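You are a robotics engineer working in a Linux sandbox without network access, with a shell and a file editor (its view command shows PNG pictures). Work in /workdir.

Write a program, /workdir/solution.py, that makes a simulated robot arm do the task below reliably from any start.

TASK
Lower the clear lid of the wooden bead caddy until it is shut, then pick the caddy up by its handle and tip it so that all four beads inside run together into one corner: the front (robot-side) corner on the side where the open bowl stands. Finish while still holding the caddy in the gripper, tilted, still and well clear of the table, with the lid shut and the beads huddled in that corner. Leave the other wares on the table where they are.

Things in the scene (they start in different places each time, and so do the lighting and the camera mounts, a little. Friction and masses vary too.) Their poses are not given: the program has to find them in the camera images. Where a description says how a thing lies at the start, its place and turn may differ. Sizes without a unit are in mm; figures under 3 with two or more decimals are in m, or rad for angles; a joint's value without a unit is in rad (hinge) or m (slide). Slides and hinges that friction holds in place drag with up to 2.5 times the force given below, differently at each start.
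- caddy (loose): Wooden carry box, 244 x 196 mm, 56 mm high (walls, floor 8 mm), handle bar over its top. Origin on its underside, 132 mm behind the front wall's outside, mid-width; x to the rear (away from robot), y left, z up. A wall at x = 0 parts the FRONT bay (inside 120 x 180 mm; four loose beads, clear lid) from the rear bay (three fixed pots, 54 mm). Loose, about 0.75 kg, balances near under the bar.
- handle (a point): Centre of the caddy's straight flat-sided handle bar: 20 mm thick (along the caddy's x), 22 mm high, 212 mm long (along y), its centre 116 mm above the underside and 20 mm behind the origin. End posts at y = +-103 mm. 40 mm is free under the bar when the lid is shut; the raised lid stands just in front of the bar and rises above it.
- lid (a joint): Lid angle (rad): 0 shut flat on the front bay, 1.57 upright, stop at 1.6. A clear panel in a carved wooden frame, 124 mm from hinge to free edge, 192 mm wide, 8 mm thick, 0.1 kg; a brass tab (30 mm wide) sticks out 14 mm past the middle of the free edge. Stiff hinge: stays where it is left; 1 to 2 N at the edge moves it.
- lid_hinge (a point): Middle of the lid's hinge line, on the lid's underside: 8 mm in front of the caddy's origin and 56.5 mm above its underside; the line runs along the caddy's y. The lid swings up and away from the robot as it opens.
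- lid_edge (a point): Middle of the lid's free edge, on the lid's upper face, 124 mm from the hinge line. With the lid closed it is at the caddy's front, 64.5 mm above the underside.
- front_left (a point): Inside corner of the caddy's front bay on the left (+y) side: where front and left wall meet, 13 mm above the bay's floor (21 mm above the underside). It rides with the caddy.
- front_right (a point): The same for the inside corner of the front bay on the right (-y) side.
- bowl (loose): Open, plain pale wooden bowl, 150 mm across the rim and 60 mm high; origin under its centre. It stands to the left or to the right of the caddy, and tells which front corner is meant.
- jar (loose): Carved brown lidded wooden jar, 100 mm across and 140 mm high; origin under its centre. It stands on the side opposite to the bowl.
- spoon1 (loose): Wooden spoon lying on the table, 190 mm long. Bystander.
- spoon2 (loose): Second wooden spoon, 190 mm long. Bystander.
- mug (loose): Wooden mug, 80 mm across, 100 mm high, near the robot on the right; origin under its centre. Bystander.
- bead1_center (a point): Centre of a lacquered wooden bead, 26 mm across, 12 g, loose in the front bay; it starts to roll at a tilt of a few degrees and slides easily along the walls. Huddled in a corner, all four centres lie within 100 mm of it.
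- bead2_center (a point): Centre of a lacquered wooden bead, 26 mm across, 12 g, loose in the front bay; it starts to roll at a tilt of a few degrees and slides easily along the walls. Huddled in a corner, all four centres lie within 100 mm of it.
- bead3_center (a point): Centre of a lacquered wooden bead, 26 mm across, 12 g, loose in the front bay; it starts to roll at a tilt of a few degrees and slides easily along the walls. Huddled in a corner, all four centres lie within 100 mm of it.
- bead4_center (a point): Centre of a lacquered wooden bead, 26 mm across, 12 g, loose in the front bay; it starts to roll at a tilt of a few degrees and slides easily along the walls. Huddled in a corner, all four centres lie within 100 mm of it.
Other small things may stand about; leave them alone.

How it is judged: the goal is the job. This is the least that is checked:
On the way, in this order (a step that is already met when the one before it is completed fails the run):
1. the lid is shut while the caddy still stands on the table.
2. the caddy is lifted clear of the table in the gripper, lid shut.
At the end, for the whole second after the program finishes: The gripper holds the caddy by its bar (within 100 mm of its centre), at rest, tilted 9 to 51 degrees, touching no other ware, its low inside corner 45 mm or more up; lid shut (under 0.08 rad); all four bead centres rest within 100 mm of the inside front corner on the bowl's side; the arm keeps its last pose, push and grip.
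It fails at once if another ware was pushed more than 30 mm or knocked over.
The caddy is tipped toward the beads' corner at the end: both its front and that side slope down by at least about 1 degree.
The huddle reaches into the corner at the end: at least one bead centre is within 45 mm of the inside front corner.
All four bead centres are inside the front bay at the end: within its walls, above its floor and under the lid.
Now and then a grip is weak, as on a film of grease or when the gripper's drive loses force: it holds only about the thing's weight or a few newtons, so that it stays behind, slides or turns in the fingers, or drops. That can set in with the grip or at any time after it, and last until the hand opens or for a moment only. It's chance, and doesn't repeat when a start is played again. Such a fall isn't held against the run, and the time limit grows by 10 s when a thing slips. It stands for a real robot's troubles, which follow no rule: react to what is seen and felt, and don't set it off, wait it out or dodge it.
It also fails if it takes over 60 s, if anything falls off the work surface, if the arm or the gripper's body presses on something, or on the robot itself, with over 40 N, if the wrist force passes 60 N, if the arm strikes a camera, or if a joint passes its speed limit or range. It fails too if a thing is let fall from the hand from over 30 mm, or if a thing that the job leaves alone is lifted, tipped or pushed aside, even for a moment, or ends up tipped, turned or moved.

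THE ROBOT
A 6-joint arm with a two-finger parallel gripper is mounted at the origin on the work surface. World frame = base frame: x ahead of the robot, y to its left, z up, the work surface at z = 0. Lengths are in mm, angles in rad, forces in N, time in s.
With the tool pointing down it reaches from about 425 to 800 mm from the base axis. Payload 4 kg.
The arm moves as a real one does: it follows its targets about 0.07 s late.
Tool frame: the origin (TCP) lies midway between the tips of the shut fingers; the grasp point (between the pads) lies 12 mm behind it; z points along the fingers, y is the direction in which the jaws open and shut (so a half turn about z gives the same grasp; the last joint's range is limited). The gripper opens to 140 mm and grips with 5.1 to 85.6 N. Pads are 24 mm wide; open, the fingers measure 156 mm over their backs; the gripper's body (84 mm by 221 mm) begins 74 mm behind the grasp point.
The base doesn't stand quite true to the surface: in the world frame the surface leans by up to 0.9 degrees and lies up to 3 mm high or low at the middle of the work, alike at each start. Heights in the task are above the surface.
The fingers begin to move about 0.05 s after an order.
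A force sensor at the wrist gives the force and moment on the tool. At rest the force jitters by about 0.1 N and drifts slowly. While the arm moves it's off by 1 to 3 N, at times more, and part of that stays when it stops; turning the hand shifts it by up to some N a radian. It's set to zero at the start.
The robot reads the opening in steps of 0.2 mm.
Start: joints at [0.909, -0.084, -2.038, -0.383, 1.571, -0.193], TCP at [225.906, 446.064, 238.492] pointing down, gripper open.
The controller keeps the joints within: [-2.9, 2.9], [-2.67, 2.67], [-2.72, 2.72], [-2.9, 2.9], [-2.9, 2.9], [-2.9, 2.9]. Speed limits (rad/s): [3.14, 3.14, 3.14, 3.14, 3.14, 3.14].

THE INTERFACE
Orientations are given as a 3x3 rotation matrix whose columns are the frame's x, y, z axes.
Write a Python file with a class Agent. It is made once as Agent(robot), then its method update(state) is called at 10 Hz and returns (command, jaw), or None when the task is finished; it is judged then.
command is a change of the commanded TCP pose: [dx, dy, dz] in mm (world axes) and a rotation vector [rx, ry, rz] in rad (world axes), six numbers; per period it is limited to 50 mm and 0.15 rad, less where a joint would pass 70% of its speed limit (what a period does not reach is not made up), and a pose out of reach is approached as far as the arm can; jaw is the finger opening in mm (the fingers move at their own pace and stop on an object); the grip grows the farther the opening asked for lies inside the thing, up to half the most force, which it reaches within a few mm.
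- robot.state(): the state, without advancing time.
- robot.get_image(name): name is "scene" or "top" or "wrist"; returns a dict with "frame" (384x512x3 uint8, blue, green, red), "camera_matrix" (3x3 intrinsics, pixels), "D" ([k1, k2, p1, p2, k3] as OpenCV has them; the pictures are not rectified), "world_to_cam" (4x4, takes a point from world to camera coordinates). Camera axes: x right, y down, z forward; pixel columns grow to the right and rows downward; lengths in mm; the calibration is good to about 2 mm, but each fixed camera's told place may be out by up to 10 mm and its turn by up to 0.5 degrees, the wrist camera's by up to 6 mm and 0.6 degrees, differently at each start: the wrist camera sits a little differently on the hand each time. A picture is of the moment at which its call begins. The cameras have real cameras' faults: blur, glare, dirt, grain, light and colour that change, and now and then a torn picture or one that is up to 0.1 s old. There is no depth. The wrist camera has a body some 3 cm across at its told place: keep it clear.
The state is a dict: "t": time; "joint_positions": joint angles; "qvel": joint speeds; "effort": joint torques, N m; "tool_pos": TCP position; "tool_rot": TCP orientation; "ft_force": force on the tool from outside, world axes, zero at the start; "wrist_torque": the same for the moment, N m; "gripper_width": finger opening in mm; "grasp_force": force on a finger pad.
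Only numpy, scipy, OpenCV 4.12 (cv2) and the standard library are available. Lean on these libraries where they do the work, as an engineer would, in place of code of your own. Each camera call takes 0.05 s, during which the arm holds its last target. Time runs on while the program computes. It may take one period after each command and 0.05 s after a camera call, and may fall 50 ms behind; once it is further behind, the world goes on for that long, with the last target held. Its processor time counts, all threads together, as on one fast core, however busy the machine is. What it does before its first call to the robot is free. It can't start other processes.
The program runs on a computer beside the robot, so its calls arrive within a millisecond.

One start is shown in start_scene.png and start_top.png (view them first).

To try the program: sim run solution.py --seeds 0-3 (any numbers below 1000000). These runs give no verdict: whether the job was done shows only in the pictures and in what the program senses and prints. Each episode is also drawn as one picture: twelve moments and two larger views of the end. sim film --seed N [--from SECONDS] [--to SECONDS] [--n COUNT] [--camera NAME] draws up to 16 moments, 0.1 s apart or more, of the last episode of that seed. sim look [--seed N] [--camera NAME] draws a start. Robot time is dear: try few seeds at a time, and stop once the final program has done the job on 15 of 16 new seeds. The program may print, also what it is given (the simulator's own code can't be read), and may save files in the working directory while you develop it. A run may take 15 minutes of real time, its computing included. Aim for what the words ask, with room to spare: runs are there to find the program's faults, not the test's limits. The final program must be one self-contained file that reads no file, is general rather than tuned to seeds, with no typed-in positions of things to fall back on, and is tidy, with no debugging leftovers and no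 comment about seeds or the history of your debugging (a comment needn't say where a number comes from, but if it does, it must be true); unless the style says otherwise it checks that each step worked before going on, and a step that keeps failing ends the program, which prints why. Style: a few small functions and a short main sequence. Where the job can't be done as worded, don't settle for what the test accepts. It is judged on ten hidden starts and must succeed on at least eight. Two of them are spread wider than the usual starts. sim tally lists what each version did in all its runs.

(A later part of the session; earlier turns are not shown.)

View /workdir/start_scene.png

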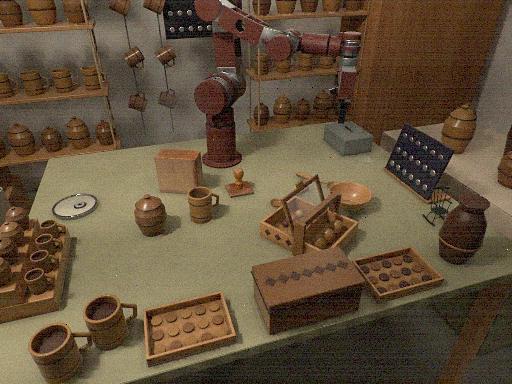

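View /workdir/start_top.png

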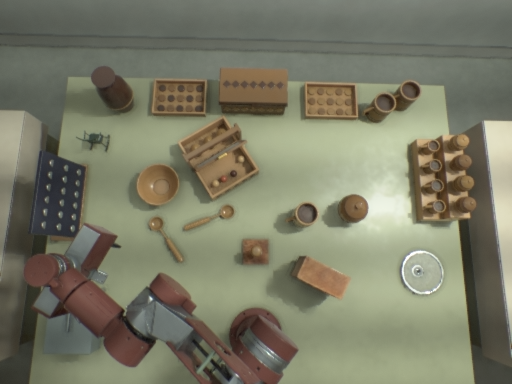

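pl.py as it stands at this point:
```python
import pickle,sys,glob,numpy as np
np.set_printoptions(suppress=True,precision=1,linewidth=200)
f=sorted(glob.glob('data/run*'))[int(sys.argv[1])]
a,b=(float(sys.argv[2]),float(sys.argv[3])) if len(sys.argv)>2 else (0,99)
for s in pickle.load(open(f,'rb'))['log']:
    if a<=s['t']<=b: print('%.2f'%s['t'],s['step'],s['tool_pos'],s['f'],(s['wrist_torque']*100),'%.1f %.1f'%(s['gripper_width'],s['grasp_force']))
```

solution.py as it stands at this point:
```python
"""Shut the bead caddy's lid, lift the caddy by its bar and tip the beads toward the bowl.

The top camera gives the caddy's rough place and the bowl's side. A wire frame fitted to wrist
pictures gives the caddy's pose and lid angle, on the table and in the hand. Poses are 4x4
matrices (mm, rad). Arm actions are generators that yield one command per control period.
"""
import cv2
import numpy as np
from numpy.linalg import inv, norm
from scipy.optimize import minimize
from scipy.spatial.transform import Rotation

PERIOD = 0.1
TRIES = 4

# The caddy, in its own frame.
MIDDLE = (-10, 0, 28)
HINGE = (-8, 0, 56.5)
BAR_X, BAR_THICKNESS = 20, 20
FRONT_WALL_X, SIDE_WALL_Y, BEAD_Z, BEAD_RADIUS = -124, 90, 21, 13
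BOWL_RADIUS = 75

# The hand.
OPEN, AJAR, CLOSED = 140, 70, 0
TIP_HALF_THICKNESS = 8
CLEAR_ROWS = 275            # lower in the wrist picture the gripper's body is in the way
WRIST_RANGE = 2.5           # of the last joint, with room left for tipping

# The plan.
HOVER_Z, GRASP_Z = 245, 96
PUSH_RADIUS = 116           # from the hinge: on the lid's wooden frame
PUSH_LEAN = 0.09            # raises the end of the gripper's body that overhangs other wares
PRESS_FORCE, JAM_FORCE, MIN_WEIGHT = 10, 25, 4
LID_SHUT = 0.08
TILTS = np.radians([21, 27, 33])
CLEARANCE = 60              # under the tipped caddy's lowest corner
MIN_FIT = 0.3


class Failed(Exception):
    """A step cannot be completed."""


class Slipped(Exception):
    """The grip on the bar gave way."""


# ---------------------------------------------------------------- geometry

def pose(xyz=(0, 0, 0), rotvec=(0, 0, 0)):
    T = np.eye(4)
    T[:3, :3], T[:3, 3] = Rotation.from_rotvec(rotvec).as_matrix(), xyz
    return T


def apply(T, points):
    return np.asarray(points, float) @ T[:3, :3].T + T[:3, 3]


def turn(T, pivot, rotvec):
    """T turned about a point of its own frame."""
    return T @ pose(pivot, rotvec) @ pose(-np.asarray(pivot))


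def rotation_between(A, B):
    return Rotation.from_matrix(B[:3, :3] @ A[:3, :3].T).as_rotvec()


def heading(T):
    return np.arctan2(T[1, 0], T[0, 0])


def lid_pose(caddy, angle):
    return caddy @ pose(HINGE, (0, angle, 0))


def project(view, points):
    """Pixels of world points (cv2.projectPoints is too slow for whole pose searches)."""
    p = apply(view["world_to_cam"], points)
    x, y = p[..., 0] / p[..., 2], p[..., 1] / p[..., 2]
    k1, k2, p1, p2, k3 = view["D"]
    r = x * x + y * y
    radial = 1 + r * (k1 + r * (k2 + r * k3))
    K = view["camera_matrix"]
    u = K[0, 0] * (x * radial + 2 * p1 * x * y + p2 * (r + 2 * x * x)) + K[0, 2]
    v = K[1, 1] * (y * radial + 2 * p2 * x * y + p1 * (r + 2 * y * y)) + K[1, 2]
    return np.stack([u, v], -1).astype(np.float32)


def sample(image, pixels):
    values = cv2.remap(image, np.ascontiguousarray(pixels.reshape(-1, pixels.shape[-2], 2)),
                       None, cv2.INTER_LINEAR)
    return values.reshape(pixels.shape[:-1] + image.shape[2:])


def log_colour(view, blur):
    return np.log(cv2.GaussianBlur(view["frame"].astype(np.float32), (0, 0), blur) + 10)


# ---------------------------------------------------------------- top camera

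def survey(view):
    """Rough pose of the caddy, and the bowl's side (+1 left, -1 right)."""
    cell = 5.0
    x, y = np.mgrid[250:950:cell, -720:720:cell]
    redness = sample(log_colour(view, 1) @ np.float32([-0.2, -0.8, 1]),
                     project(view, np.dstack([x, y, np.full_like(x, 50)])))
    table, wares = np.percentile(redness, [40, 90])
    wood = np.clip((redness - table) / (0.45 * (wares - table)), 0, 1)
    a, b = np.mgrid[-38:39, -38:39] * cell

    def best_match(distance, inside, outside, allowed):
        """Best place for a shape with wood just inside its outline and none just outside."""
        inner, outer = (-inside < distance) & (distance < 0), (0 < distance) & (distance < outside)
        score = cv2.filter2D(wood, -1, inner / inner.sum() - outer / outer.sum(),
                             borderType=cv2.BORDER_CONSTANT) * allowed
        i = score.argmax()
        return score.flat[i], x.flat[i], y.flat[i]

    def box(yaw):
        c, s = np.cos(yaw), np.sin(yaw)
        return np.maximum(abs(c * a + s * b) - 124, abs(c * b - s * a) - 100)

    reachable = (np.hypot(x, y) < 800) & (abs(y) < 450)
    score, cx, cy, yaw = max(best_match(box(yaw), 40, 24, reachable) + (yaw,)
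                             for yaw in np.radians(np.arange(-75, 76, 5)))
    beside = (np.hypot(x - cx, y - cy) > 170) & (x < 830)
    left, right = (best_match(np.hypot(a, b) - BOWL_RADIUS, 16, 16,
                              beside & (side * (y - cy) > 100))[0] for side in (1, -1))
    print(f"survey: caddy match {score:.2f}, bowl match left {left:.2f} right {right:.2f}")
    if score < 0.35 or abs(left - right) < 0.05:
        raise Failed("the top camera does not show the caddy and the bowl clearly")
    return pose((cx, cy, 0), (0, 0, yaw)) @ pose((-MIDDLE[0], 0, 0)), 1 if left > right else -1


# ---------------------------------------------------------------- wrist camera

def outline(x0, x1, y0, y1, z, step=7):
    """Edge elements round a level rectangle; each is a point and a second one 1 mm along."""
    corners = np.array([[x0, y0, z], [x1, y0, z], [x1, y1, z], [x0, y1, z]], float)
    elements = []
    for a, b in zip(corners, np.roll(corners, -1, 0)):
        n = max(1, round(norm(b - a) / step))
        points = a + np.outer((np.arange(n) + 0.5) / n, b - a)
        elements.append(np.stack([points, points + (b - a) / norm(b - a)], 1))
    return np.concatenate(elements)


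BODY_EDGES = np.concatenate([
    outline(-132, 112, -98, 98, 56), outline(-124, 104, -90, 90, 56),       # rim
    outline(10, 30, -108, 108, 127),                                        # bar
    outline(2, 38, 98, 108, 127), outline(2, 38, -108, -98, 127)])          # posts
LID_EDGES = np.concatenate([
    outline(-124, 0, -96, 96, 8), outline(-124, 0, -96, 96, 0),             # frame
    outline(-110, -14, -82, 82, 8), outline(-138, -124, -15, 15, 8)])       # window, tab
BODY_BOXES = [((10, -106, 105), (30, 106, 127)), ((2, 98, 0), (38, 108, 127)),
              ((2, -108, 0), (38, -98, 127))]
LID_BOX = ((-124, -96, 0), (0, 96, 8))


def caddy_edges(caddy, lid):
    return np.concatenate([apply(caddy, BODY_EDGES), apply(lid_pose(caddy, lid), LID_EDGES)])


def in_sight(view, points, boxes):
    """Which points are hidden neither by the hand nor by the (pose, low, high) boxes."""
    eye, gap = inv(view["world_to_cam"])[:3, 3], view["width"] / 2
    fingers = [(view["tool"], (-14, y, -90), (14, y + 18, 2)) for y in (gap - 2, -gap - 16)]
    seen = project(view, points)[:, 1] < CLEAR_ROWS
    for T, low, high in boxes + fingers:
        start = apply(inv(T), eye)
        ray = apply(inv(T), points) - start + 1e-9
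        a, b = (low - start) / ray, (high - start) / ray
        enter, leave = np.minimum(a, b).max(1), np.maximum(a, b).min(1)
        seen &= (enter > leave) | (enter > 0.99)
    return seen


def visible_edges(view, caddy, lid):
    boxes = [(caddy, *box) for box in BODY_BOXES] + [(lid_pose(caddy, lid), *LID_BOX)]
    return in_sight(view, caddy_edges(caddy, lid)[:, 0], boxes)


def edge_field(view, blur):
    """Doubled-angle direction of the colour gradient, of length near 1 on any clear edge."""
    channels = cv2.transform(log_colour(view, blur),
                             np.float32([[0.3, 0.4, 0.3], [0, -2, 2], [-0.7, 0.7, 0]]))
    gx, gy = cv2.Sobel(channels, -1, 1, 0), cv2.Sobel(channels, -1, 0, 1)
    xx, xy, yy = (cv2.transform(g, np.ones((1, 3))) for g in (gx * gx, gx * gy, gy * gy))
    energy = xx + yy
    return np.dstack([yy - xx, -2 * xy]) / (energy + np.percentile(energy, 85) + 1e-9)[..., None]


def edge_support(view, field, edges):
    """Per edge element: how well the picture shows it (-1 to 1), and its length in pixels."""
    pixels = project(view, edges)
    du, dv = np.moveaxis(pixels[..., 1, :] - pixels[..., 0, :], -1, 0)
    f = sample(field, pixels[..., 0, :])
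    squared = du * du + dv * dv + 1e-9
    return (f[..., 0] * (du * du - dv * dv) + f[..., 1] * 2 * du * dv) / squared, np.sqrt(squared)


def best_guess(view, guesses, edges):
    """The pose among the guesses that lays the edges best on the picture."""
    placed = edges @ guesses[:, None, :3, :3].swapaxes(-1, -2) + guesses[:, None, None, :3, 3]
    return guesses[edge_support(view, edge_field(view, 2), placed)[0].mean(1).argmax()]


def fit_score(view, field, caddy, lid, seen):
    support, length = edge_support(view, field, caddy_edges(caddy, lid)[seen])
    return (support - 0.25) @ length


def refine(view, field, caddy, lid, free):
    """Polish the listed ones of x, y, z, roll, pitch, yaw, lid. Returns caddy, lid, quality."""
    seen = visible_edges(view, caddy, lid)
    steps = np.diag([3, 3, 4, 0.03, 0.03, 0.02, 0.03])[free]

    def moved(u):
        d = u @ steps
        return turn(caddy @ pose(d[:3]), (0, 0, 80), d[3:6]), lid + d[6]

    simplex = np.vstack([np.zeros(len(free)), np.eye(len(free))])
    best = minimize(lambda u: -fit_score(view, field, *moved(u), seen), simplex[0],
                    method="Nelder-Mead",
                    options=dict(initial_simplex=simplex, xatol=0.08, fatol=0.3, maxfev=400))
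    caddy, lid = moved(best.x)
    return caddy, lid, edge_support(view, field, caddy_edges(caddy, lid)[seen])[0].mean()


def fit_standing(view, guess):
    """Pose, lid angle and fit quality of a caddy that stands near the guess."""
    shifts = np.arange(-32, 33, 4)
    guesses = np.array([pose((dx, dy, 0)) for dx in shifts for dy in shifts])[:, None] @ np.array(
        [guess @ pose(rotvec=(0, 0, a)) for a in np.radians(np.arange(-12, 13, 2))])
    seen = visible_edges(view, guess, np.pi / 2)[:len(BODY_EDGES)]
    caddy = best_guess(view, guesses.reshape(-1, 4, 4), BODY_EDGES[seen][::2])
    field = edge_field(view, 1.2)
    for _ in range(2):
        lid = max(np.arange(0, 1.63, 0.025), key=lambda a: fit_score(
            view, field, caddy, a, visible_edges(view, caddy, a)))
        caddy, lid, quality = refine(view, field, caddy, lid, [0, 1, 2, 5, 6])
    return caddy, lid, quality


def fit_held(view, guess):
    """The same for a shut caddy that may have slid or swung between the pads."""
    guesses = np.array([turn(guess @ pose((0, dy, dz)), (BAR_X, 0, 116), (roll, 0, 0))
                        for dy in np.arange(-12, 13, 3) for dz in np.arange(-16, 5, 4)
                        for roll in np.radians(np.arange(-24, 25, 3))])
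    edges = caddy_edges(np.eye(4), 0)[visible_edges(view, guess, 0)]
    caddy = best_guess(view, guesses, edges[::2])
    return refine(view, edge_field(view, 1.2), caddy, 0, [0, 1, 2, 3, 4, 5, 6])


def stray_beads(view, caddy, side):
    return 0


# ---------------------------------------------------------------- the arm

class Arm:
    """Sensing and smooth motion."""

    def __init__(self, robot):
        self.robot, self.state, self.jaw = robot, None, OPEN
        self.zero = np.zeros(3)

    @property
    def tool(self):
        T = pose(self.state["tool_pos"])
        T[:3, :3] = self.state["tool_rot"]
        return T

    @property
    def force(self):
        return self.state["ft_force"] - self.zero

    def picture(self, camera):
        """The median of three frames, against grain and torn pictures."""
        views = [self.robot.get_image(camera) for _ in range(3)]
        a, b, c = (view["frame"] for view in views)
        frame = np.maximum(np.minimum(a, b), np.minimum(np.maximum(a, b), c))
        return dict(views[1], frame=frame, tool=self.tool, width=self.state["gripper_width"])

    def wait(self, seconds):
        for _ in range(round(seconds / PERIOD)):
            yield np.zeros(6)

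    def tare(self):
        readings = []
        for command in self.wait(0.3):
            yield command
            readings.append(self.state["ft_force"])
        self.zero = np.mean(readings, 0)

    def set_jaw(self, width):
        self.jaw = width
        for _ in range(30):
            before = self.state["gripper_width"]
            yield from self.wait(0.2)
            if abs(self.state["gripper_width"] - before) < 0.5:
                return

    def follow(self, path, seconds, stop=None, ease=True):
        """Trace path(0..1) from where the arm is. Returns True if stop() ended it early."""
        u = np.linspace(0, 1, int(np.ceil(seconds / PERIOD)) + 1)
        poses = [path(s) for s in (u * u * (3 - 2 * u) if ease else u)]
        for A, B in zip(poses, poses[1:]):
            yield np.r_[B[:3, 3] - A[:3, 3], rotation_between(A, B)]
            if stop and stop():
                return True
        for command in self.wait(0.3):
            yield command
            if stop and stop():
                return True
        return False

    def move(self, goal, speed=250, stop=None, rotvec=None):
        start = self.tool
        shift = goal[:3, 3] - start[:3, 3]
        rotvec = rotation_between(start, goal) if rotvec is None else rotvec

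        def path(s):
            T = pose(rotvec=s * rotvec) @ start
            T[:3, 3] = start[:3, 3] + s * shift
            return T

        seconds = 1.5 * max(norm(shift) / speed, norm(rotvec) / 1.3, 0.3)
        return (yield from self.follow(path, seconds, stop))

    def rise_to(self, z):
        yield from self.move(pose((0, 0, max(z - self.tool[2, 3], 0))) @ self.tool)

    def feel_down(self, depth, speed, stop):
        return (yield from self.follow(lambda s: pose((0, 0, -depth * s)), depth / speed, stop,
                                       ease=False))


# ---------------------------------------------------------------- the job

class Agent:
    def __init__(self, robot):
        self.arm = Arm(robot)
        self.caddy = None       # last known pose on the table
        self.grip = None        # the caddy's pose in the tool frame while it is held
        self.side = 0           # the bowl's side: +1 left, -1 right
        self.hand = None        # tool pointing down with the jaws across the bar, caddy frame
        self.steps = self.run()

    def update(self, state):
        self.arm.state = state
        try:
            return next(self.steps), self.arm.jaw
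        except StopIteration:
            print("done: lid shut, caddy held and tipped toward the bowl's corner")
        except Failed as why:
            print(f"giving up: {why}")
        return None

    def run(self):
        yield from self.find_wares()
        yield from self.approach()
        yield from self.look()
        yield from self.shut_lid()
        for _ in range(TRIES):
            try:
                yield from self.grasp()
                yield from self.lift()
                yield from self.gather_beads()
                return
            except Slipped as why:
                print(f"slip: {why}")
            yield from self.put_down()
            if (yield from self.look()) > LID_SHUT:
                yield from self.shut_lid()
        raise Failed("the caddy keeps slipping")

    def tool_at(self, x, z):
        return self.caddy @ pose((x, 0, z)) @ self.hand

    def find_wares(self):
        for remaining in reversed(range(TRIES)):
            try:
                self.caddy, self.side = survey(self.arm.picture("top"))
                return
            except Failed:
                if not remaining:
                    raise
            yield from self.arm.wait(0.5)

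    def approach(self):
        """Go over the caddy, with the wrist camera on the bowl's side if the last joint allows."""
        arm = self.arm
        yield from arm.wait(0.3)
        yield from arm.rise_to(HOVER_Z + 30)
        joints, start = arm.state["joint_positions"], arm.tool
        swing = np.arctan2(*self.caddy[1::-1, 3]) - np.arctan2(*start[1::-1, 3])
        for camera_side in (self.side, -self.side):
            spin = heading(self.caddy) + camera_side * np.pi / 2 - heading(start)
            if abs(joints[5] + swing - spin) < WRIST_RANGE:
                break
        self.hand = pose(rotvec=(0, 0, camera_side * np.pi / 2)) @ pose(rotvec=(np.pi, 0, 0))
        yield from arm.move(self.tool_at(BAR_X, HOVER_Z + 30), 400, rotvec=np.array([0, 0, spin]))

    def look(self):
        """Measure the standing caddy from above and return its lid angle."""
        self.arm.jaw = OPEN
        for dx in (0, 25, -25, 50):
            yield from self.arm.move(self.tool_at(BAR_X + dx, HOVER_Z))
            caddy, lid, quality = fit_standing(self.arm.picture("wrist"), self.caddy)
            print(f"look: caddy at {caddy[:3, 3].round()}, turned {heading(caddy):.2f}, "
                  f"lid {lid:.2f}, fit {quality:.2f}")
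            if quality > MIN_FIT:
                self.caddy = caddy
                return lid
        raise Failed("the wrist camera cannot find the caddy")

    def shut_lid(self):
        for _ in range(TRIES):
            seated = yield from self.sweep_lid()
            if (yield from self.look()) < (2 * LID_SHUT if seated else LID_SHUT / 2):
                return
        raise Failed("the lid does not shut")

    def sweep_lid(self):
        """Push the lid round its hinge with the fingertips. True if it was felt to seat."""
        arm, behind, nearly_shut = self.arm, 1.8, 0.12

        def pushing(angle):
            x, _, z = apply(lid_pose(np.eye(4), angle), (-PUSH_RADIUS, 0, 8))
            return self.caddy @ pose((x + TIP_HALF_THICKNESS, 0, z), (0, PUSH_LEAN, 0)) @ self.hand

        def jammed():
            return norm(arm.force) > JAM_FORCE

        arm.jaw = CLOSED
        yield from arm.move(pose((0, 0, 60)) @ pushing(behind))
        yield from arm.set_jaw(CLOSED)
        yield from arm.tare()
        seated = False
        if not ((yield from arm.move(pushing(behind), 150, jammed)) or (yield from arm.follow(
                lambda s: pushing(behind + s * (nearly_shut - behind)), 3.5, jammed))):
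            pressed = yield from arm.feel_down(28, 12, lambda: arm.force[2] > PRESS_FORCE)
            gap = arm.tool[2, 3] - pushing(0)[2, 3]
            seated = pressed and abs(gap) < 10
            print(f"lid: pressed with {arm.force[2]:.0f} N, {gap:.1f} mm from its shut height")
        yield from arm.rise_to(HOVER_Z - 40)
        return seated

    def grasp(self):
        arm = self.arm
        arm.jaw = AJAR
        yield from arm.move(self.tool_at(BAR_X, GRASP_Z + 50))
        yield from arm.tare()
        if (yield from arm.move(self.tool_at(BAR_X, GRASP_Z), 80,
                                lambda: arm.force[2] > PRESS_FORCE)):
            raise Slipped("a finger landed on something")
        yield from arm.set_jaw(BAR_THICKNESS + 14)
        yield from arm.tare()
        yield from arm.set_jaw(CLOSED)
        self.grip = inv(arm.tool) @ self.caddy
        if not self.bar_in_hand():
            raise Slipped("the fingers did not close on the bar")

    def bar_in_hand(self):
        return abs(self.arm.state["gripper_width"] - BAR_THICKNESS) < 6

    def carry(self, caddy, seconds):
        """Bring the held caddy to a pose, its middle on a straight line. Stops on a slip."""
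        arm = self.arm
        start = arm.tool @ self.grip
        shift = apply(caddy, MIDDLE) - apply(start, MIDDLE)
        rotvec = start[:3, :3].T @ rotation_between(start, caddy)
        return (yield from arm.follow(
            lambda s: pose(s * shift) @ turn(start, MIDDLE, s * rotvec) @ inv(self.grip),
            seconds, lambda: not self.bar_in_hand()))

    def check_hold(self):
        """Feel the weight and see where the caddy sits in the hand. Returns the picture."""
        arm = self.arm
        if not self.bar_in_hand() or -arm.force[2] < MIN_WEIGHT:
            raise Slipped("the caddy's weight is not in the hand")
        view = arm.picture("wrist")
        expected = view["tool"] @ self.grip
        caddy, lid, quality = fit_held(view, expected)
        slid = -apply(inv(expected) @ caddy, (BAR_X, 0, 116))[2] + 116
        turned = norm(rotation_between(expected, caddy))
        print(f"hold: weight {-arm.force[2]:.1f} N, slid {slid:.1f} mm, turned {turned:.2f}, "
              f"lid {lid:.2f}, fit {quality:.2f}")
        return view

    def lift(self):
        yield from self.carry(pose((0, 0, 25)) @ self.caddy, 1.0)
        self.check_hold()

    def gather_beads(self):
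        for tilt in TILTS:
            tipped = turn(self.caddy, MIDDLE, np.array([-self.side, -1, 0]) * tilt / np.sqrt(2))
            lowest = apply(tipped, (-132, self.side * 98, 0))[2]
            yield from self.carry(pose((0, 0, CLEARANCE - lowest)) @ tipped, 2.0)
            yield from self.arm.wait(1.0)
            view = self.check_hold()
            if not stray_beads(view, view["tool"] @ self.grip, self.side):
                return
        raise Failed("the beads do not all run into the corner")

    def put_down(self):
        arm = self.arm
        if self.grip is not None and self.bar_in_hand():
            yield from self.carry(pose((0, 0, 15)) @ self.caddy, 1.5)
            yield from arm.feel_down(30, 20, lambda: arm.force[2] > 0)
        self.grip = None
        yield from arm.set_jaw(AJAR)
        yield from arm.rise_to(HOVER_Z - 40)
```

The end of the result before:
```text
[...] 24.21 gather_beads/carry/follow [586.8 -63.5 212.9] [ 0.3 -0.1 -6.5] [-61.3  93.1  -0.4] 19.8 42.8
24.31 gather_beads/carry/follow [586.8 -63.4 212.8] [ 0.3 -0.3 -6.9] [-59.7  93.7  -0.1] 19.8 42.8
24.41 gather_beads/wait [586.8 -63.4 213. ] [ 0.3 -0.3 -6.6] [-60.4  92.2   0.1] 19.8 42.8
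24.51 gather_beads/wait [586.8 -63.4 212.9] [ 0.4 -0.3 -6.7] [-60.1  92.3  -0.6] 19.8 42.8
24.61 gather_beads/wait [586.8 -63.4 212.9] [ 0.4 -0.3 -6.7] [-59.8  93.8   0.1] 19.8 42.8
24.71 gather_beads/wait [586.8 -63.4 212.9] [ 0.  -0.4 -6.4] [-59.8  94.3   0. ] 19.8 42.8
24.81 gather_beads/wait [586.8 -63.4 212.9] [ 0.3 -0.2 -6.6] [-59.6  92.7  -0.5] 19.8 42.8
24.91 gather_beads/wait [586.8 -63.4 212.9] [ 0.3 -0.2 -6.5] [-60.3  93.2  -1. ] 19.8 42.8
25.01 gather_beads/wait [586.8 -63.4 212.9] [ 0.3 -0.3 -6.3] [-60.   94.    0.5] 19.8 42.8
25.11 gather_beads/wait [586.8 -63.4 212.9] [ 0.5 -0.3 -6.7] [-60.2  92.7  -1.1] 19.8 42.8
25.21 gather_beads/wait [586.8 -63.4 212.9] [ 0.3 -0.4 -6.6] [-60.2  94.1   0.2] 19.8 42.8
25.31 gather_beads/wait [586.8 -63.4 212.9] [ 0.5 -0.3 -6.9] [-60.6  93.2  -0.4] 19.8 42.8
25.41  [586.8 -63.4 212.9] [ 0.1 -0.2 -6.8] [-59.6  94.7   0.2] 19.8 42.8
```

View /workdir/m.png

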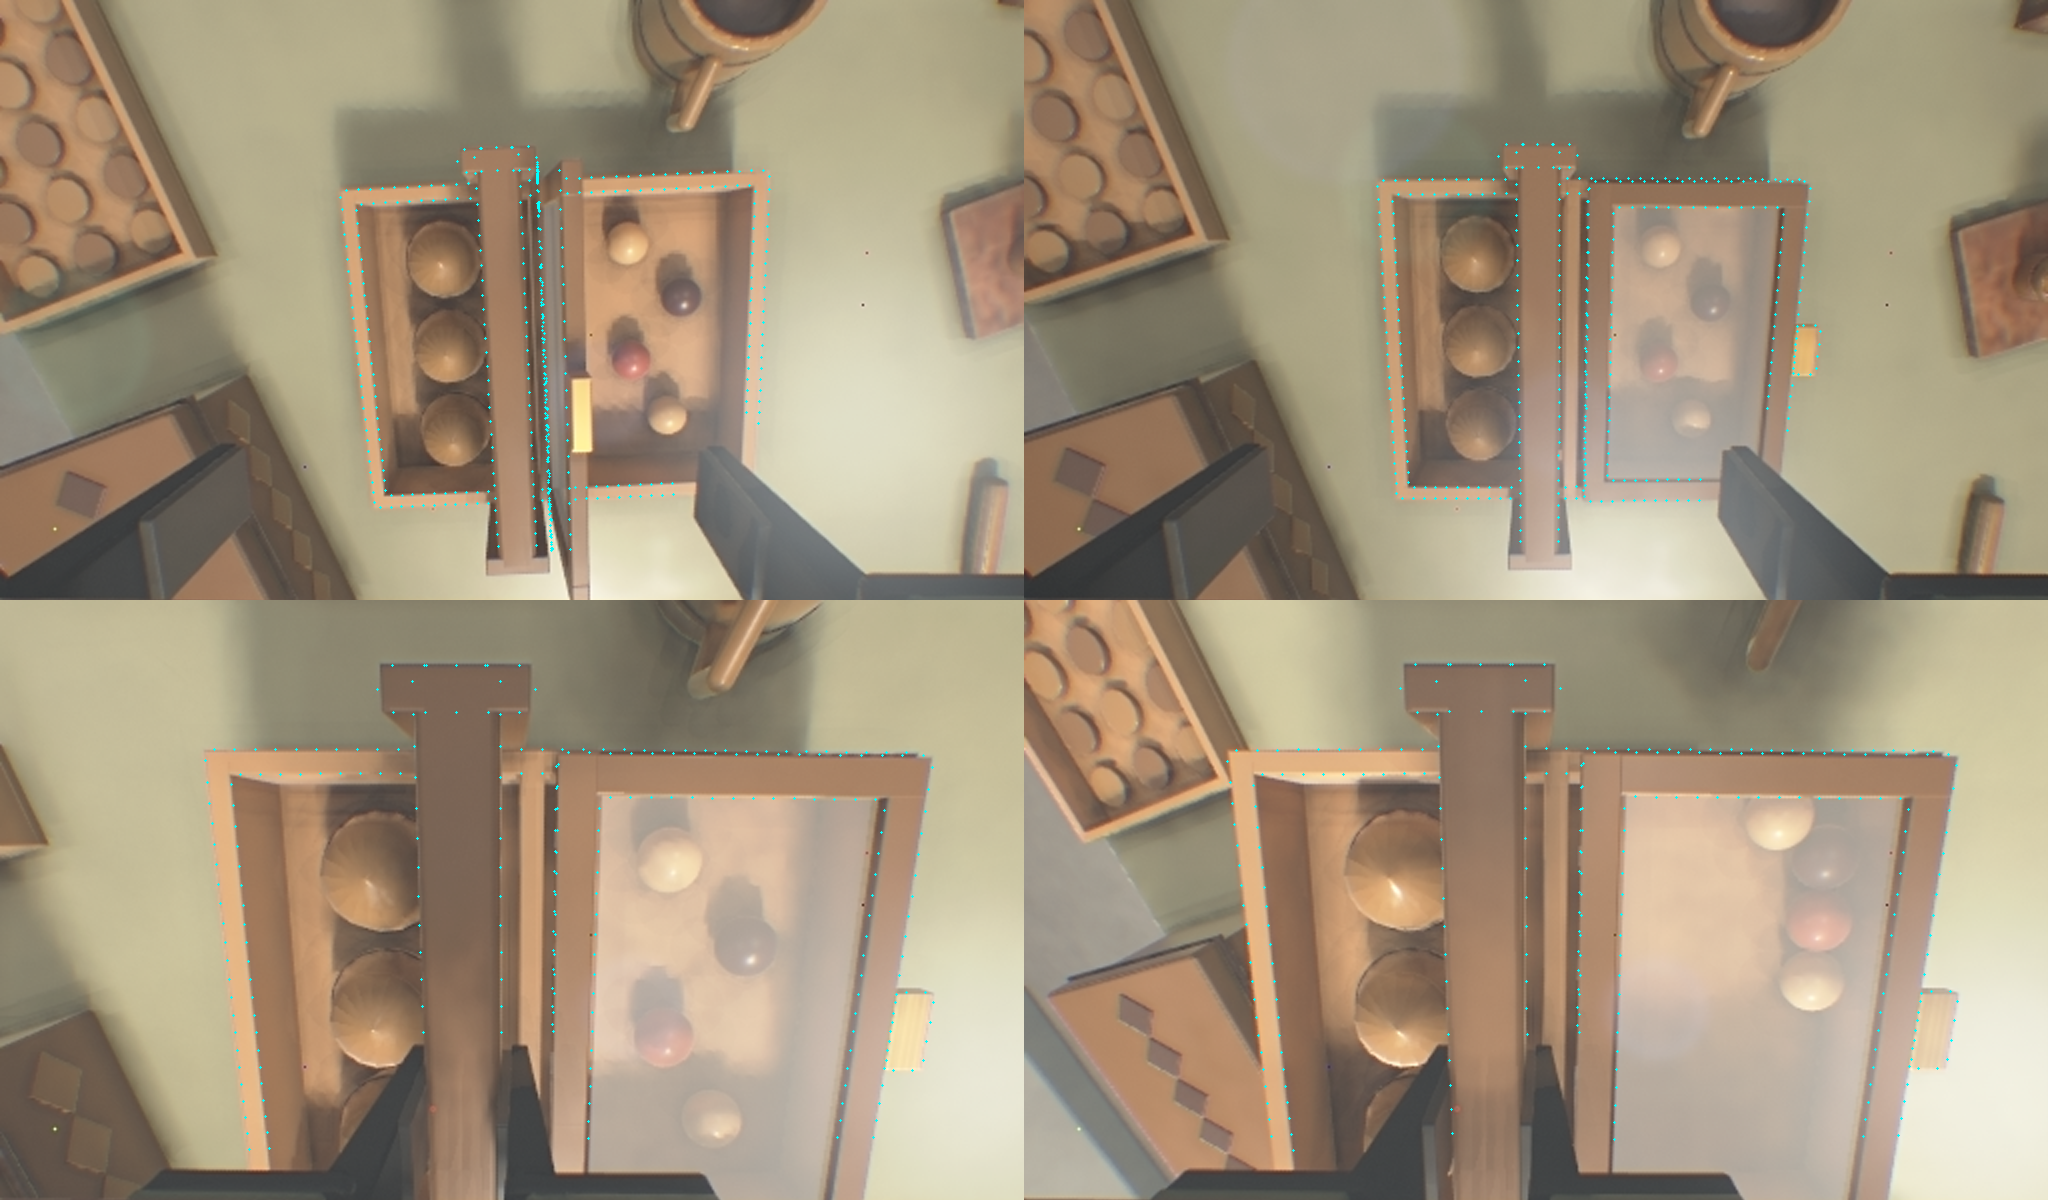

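```bash
cd /workdir; python3 - <<'E'
s=open('solution.py').read()
def rep(a,b):
    global s
    assert s.count(a)==1,a
    s=s.replace(a,b)
def between(a,b,new):
    global s
    i=s.index(a); j=s.index(b,i) if b else len(s); s=s[:i]+new+s[j:]
between("PUSH_RADIUS =","LID_SHUT =","""PRESS_FORCE, JAM_FORCE, MIN_WEIGHT, MIN_GRIP = 11, 30, 3, 20
MAX_SLIDE, MAX_TURN = 7, 0.08
""")
rep("BAR_X, BAR_THICKNESS = 20, 20","BAR_X, BAR_Z, BAR_THICKNESS = 20, 116, 20\nTAB_END = (-138, 0, 8)      # in the lid's frame")
rep("""        def pushing(angle):
            x, _, z = apply(lid_pose(np.eye(4), angle), (-PUSH_RADIUS, 0, 8))
            return self.caddy @ pose((x + TIP_HALF_THICKNESS, 0, z), (0, PUSH_LEAN, 0)) @ self.hand
""","""        def pushing(angle):
            return self.caddy @ lid_pusher(angle) @ self.hand
""")
rep("def project(view",'''def lid_pusher(angle):
    """Where the shut fingers push the lid at this angle, as a pose in the caddy's frame.

    A level push on the upright lid would drag the caddy along. So the fingers lean over the
    tab and slide down it as they go, which presses the caddy onto the table.
    """
    lean = np.interp(angle, [0.3, 0.8, 1.3], [-0.05, 0, 0.33])
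    overlap = np.interp(angle, [0.9, 1.35, 1.62, 1.8], [46, 33, 13, 2])
    slope = min(angle, np.pi / 2 - lean)
    contact = apply(lid_pose(np.eye(4), angle), TAB_END)
    tip = contact + overlap * np.array([np.cos(slope), 0, -np.sin(slope)])
    return pose(tip, (0, -lean, 0)) @ pose((TIP_HALF_THICKNESS, 0, 0))


def project(view''')
rep("arm.move(pose((0, 0, 60)) @ pushing(behind))","arm.move(pose((0, 0, 35)) @ pushing(behind))")
rep("(BAR_X, 0, 116), (roll","(BAR_X, 0, BAR_Z), (roll")
rep("np.arange(-16, 5, 4)","np.arange(-28, 5, 4)")
rep("np.arange(-12, 13, 3) for dz","np.arange(-12, 13, 4) for dz")
between("        self.grip = inv(arm.tool) @ self.caddy",None,'''        self.grip = inv(arm.tool) @ self.caddy
        self.feel_hold(weight=-np.inf)

    def gripping(self):
        state = self.arm.state
        return abs(state["gripper_width"] - BAR_THICKNESS) < 4 and state["grasp_force"] > MIN_GRIP

    def feel_hold(self, weight=MIN_WEIGHT):
        if not self.gripping():
            raise Slipped("the fingers have no firm hold on the bar")
        if -self.arm.force[2] < weight:
            raise Slipped("the caddy's weight is not in the hand")

    def see_hold(self):
        """Measure how the caddy sits in the hand. Returns the picture, its pose and lid angle."""
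        view = self.arm.picture("wrist")
        expected = view["tool"] @ self.grip
        caddy, lid, quality = fit_held(view, expected)
        slid = BAR_Z - apply(inv(expected) @ caddy, (BAR_X, 0, BAR_Z))[2]
        turned = norm(rotation_between(expected, caddy))
        print(f"hold: weight {-self.arm.force[2]:.1f} N, slid {slid:.1f} mm, "
              f"turned {turned:.2f}, lid {lid:.2f}, fit {quality:.2f}")
        if quality < MIN_FIT:
            return view, expected, False
        return view, caddy, slid > MAX_SLIDE or turned > MAX_TURN

    def check_hold(self):
        self.feel_hold()
        view, caddy, moved = self.see_hold()
        if moved:
            raise Slipped("the caddy has moved between the fingers")
        return view, caddy

    def carry(self, caddy, seconds, stop=None):
        """Bring the held caddy to a pose, its middle on a straight line."""
        start = self.arm.tool @ self.grip
        shift = apply(caddy, MIDDLE) - apply(start, MIDDLE)
        rotvec = start[:3, :3].T @ rotation_between(start, caddy)
        yield from self.arm.follow(
            lambda s: pose(s * shift) @ turn(start, MIDDLE, s * rotvec) @ inv(self.grip),
            seconds, stop)

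    def lift(self):
        yield from self.carry(pose((0, 0, 20)) @ self.caddy, 1.0, lambda: not self.gripping())
        self.check_hold()

    def gather_beads(self):
        for tilt in TILTS:
            tipped = turn(self.caddy, MIDDLE, np.array([-self.side, -1, 0]) * tilt / np.sqrt(2))
            lowest = apply(tipped, (-132, self.side * 98, 0))[2]
            yield from self.carry(pose((0, 0, CLEARANCE - lowest)) @ tipped, 2.0,
                                  lambda: not self.gripping())
            self.feel_hold()
            yield from self.arm.wait(0.8)
            if not stray_beads(*self.check_hold(), self.side):
                yield from self.arm.wait(PERIOD)
                self.feel_hold()
                return
        raise Failed("the beads do not all run into the corner")

    def put_down(self):
        """Set the caddy down level, if it is still between the fingers, and let go."""
        arm = self.arm

        def unloaded():
            return arm.force[2] > 1.5 or arm.state["gripper_width"] < BAR_THICKNESS / 2

        yield from arm.wait(0.3)
        if self.grip is not None and not unloaded():
            view, caddy, _ = self.see_hold()
            self.grip = inv(view["tool"]) @ caddy
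            height = min(caddy[2, 3] - self.caddy[2, 3], 12)
            yield from self.carry(pose((0, 0, height)) @ self.caddy, 2.0, unloaded)
            if not unloaded():
                yield from arm.feel_down(30, 15, unloaded)
        self.grip = None
        yield from arm.set_jaw(AJAR)
        yield from arm.rise_to(HOVER_Z - 40)
''')
open('solution.py','w').write(s)
E
cat solution.py tail.py > dev.py; sim run dev.py --seeds 2;  sim run dev.py --seeds 4; for i in -2 -1; do python3 pl.py $i | grep -E 'sweep_lid/(follow|feel)' | cut -d' ' -f1,3- | awk 'NR<24||NR%3==0'; done
```

```text
seed 2: ran (36.38 s, 0.68 s of it while the program computed)
  peaks (forces smoothed over 0.04 s; joint_speed as a share of its limit): {'wrist_N': 16.89, 'joint_speed': 0.67}
  printed:
    data/run_1799221694349.pkl
    survey: caddy match 0.60, bowl match left 0.30 right 0.56
    look: caddy at [604. -49.   2.], turned -0.30, lid 1.60, fit 0.62
    lid: pressed with 16 N, -2.3 mm from its shut height
    look: caddy at [604. -50.   5.], turned -0.30, lid 1.61, fit 0.50
    lid: pressed with 15 N, -5.2 mm from its shut height
    look: caddy at [607. -51.   3.], turned -0.30, lid -0.01, fit 0.59
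    hold: weight 7.1 N, slid 1.7 mm, turned 0.01, lid -0.00, fit 0.68
    hold: weight 7.3 N, slid 1.7 mm, turned 0.01, lid -0.00, fit 0.64
    done: lid shut, caddy held and tipped toward the bowl's corner
seed 2 drawn, picture: /workdir/pics/film_7_2.png
1 run
seed 4: ran (24.74 s, 0.59 s of it while the program computed)
  peaks (forces smoothed over 0.04 s; joint_speed as a share of its limit): {'wrist_N': 13.12, 'joint_speed': 0.67}
  printed:
    data/run_1799221747708.pkl
    survey: caddy match 0.62, bowl match left 0.63 right 0.34
    look: caddy at [618. -67.  -3.], turned -0.24, lid 1.62, fit 0.56
    lid: pressed with 12 N, 2.6 mm from its shut height
    look: caddy at [620. -67.  -2.], turned -0.24, lid -0.02, fit 0.56
    hold: weight 7.4 N, slid 1.0 mm, turned 0.02, lid -0.00, fit 0.59
    hold: weight 7.5 N, slid 2.4 mm, turned 0.02, lid 0.02, fit 0.63
    done: lid shut, caddy held and tipped toward the bowl's corner
seed 4 drawn, picture: /workdir/pics/film_8_4.png
1 run
8.34 [641.4 -61.1 191.1] [ 0.4 -0.1  0.2] [ 7.9 42.1 -0.6] 0.5 0.0
8.44 [641.4 -61.  191.3] [ 0.8 -0.4 -0.1] [ 9.4 44.  -0.5] 0.5 0.0
8.54 [640.8 -61.  191.6] [ 0.8 -0.2  0. ] [ 7.6 41.8  0.8] 0.5 0.0
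8.64 [639.  -60.3 191.1] [ 1.  -1.   0.1] [ 7.2 42.4  1.1] 0.5 0.0
8.74 [636.5 -59.5 190.5] [ 1.2 -0.2 -0.5] [ 7.6 42.8  1.7] 0.5 0.0
8.84 [633.3 -58.6 189.8] [ 0.3 -0.4  0.8] [ 8.3 43.  -0.5] 0.5 0.0
8.94 [629.5 -57.4 188.8] [ 0.4 -0.  -0.2] [ 7.5 42.1  0.4] 0.5 0.0
9.04 [625.  -55.9 187.3] [ 0.4 -0.4  0.3] [ 7.1 40.9  0.6] 0.5 0.0
9.14 [620.  -54.3 185.4] [ 0.9 -1.1  0. ] [ 8.1 40.8  1.5] 0.5 0.0
9.24 [614.5 -52.7 182.2] [ 1.   0.2 -0.4] [ 6.6 42.4 -0. ] 0.5 0.0
9.34 [609.8 -51.2 180.7] [ 2.6 -0.2  5.8] [ -9.  -14.8   0.3] 0.5 1.4
9.44 [603.1 -49.1 175.5] [ 2.7 -0.6  3.9] [-5.6 -0.9 -0.4] 0.5 1.2
9.54 [595.5 -46.8 169.3] [ 1.7 -0.9  2. ] [-2.7 10.3  0.4] 0.5 1.0
9.64 [587.2 -44.4 162.8] [ 2.3 -1.7  1.2] [ 3.4 16.9  1.6] 0.5 0.9
9.74 [578.9 -41.7 157.5] [ 1.9 -0.4  0.8] [ 2.5 10.6  0.7] 0.5 0.9
9.84 [573.5 -39.9 154.9] [ 1.4 -1.3  3. ] [-18.8   1.7  -3.1] 0.5 1.0
9.94 [568.5 -38.  151. ] [ 1.2 -1.3  2.8] [-11.2  -2.   -0.9] 0.5 1.0
10.04 [563.3 -36.2 145.8] [1.  0.2 3.8] [-6.8  0.5  0.5] 0.5 1.0
10.14 [558.5 -34.6 140.3] [ 0.9 -0.1  2.9] [-4.6  0.3 -0.6] 0.5 1.0
10.24 [553.7 -33.1 134.7] [ 0.1 -1.3  3.2] [-2.6  3.  -0. ] 0.5 1.0
10.34 [549.  -31.7 130.5] [ 1.  -0.   3.2] [-2.5 -5.5 -0.8] 0.5 1.0
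10.44 [545.1 -30.4 127. ] [ 2.6 -0.4  1.6] [ -4.5 -37.8  -0.7] 0.5 0.9
10.54 [540.  -28.9 121.9] [2.4 0.4 0.2] [  2.1 -40.9  -1.2] 0.5 0.8
10.64 [536.2 -27.8 117.6] [2.4 0.4 1. ] [  3.5 -30.2  -1.1] 0.5 0.8
10.94 [527.  -25.1 103.1] [0.1 1.  2.6] [28.   6.7 -1.5] 0.5 0.9
11.24 [521.5 -23.7  90.4] [-0.2  1.1  2.7] [31.3  8.9 -2. ] 0.5 0.9
11.54 [518.5 -22.9  80.9] [0.1 1.2 2. ] [34.5  7.5 -2.7] 0.5 0.8
11.84 [517.5 -22.7  76.8] [0.3 1.2 1.9] [29.4 12.5 -1.6] 0.5 0.8
12.14 [517.5 -22.9  76.7] [1.  0.  0.6] [ 1.5 -5.5 -0.1] 0.5 0.2
12.44 [517.3 -22.8  73.7] [-0.8 -0.2  2. ] [-2.2 36.   0.5] 0.5 0.8
12.74 [517.5 -22.6  70.3] [-1.  -0.1  2.2] [-4.8 36.3  1.7] 0.5 0.8
13.04 [517.5 -22.4  66.8] [-1.6  0.2  2.2] [-0.  46.5  0.6] 0.5 1.0
13.34 [518.1 -22.4  63.9] [-1.7  0.3  4.7] [ 8.6 54.4  0.2] 0.5 2.2
18.48 [641.4 -61.2 194.1] [0.1 0.3 0.3] [ 8.9 42.9  0.9] 0.5 0.0
18.78 [636.5 -59.8 193.3] [0.6 0.6 0.6] [ 8.3 42.3 -1.1] 0.5 0.0
19.08 [625.  -56.1 190.1] [ 0.1 -0.4 -0.1] [ 8.6 41.7  0.7] 0.5 0.0
19.38 [608.5 -51.  181.1] [ 0.7 -0.1 -0.4] [ 8.7 42.5  1. ] 0.5 0.0
19.68 [587.1 -44.5 165.4] [-0.1 -0.9 -1.1] [ 9.4 48.8  1.5] 0.5 0.0
19.98 [568.6 -37.9 153.9] [ 0.1 -0.7  0.5] [ 4.  25.5  0.6] 0.5 0.0
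20.28 [553.9 -33.4 137.8] [ 0.3 -0.3 -0.2] [-2.1  9.6  1.2] 0.5 0.0
20.58 [540.3 -29.3 125.1] [ 0.1  0.3 -1. ] [-3.8  3.5  0.4] 0.5 0.0
20.88 [529.9 -26.4 110.9] [-0.  -0.2  0.7] [-5.4 -1.6  0.2] 0.5 0.0
21.18 [523.1 -24.5  97.2] [-0.6  0.   0.6] [-5.7 -3.   1.6] 0.5 0.0
21.48 [519.2 -23.4  86.4] [-0.1 -0.1  0.6] [-5.7 -2.6  0.7] 0.5 0.0
21.78 [517.8 -22.7  80.4] [ 0.1 -0.3  0.4] [-6.5 -4.  -0.3] 0.5 0.0
22.08 [517.7 -22.6  79.5] [ 0.4 -0.5  0.4] [-6.  -4.1  0. ] 0.5 0.0
22.38 [517.7 -22.6  77.8] [ 0.8 -0.5  0.9] [-6.6 -2.8  0.2] 0.5 0.0
22.68 [517.7 -22.6  74.3] [0.  0.  0.7] [-5.5 -3.2  0.4] 0.5 0.0
22.98 [517.7 -22.6  70.8] [-0.   0.1  0.5] [-6.7 -4.3  0.1] 0.5 0.0
23.28 [517.7 -22.6  67.3] [-0.3  0.1  1. ] [-7.6 -5.1 -0.9] 0.5 0.0
23.58 [517.8 -22.6  63.9] [-3.3  0.4  6.5] [15.6 82.   1.2] 0.5 3.0
7.35 [655.9 -76.5 186.1] [0.5 0.5 0.1] [ 7.7 41.   1.1] 0.5 0.0
7.45 [655.9 -76.5 186.4] [ 0.2  0.6 -0.3] [ 9.4 42.5  1.6] 0.5 0.0
7.55 [655.3 -76.3 186.7] [0.3 0.5 0.3] [ 7.8 42.1  0.6] 0.5 0.0
7.65 [653.5 -75.8 186.2] [ 0.1  0.9 -0.1] [ 6.9 42.3 -0.3] 0.5 0.0
7.75 [651.  -75.1 185.7] [ 0.5  0.6 -0.3] [ 9.5 41.8  1. ] 0.5 0.0
7.85 [647.8 -74.3 184.9] [0.6 0.5 0.2] [ 8.8 41.3  1.5] 0.5 0.0
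7.95 [643.9 -73.1 183.9] [ 0.1  1.6 -0.1] [ 8.4 41.1  1.5] 0.5 0.0
8.05 [639.3 -71.9 182.4] [0.6 0.2 0.2] [ 9.1 41.7  1.3] 0.5 0.0
8.15 [634.2 -70.6 180.4] [ 0.3 -0.2  0.6] [ 9.6 40.5  1.7] 0.5 0.0
8.25 [628.6 -69.4 177.3] [0.5 0.6 0.9] [ 7.4 41.3  1. ] 0.5 0.0
8.35 [623.3 -68.2 174.9] [1.3 0.8 2.9] [1.9 7.5 0.1] 0.5 0.8
8.45 [616.5 -66.7 169.8] [-0.   0.3  2.1] [ 3.5 17.5 -0.2] 0.5 0.7
8.55 [609.2 -65.  164. ] [0.1 0.1 0.9] [ 3.7 21.8 -0.7] 0.5 0.6
8.65 [600.7 -63.  157.7] [ 0.7 -0.  -0.4] [ 4.5 29.9 -1.2] 0.5 0.5
8.75 [592.6 -60.6 152.9] [ 0.4  0.8 -0.2] [ 4.7 25.2  0.2] 0.5 0.5
8.85 [587.1 -59.3 150.2] [0.5 1.2 1.8] [5.1 7.8 2. ] 0.5 0.6
8.95 [581.9 -58.3 146.3] [1.8 1.2 2.2] [3.2 4.9 1. ] 0.5 0.7
9.05 [576.6 -57.3 141.1] [-0.2  0.6  2.7] [2.1 5.3 0.5] 0.5 0.7
9.15 [571.8 -56.2 135.7] [0.9 0.5 3.1] [ 1.1  3.9 -0.1] 0.5 0.6
9.25 [566.8 -55.  130.1] [ 0.8 -0.1  1.2] [1.3 4.9 0.5] 0.5 0.6
9.35 [562.1 -53.8 125.9] [1.1 0.5 2. ] [  0.1 -15.9   1. ] 0.5 0.6
9.45 [558.2 -53.  122.5] [2.1 0.1 1.2] [ -1.2 -33.9  -0.9] 0.5 0.5
9.55 [552.9 -51.6 117.2] [2.1 0.4 0.7] [ -6.2 -29.6   0.3] 0.5 0.5
9.65 [548.9 -50.6 112.8] [ 1.8 -0.3  0.9] [-12.6 -31.4   0.6] 0.5 0.4
9.95 [539.6 -48.   98.4] [ 1.  -0.8  0.4] [-14.  -27.4  -0.2] 0.5 0.4
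10.25 [534.1 -46.5  85.6] [1.3 0.5 0.5] [ -8.3 -26.   -1. ] 0.5 0.4
10.55 [531.  -45.7  76.2] [0.7 0.4 0.6] [ -5.9 -23.1  -0.3] 0.5 0.3
10.85 [530.  -45.4  71.9] [0.6 0.6 0.4] [ -5.1 -19.9   0.2] 0.5 0.3
11.15 [530.  -45.4  71.8] [0.4 0.5 0.5] [ -3.9 -15.   -0.1] 0.5 0.2
11.45 [529.7 -45.4  68.7] [-0.4  1.3  1. ] [ 4.3 11.8  1.1] 0.5 0.5
11.75 [529.9 -45.5  65.4] [-0.3  1.   1. ] [ 7.6 13.2  0.1] 0.5 0.5
```

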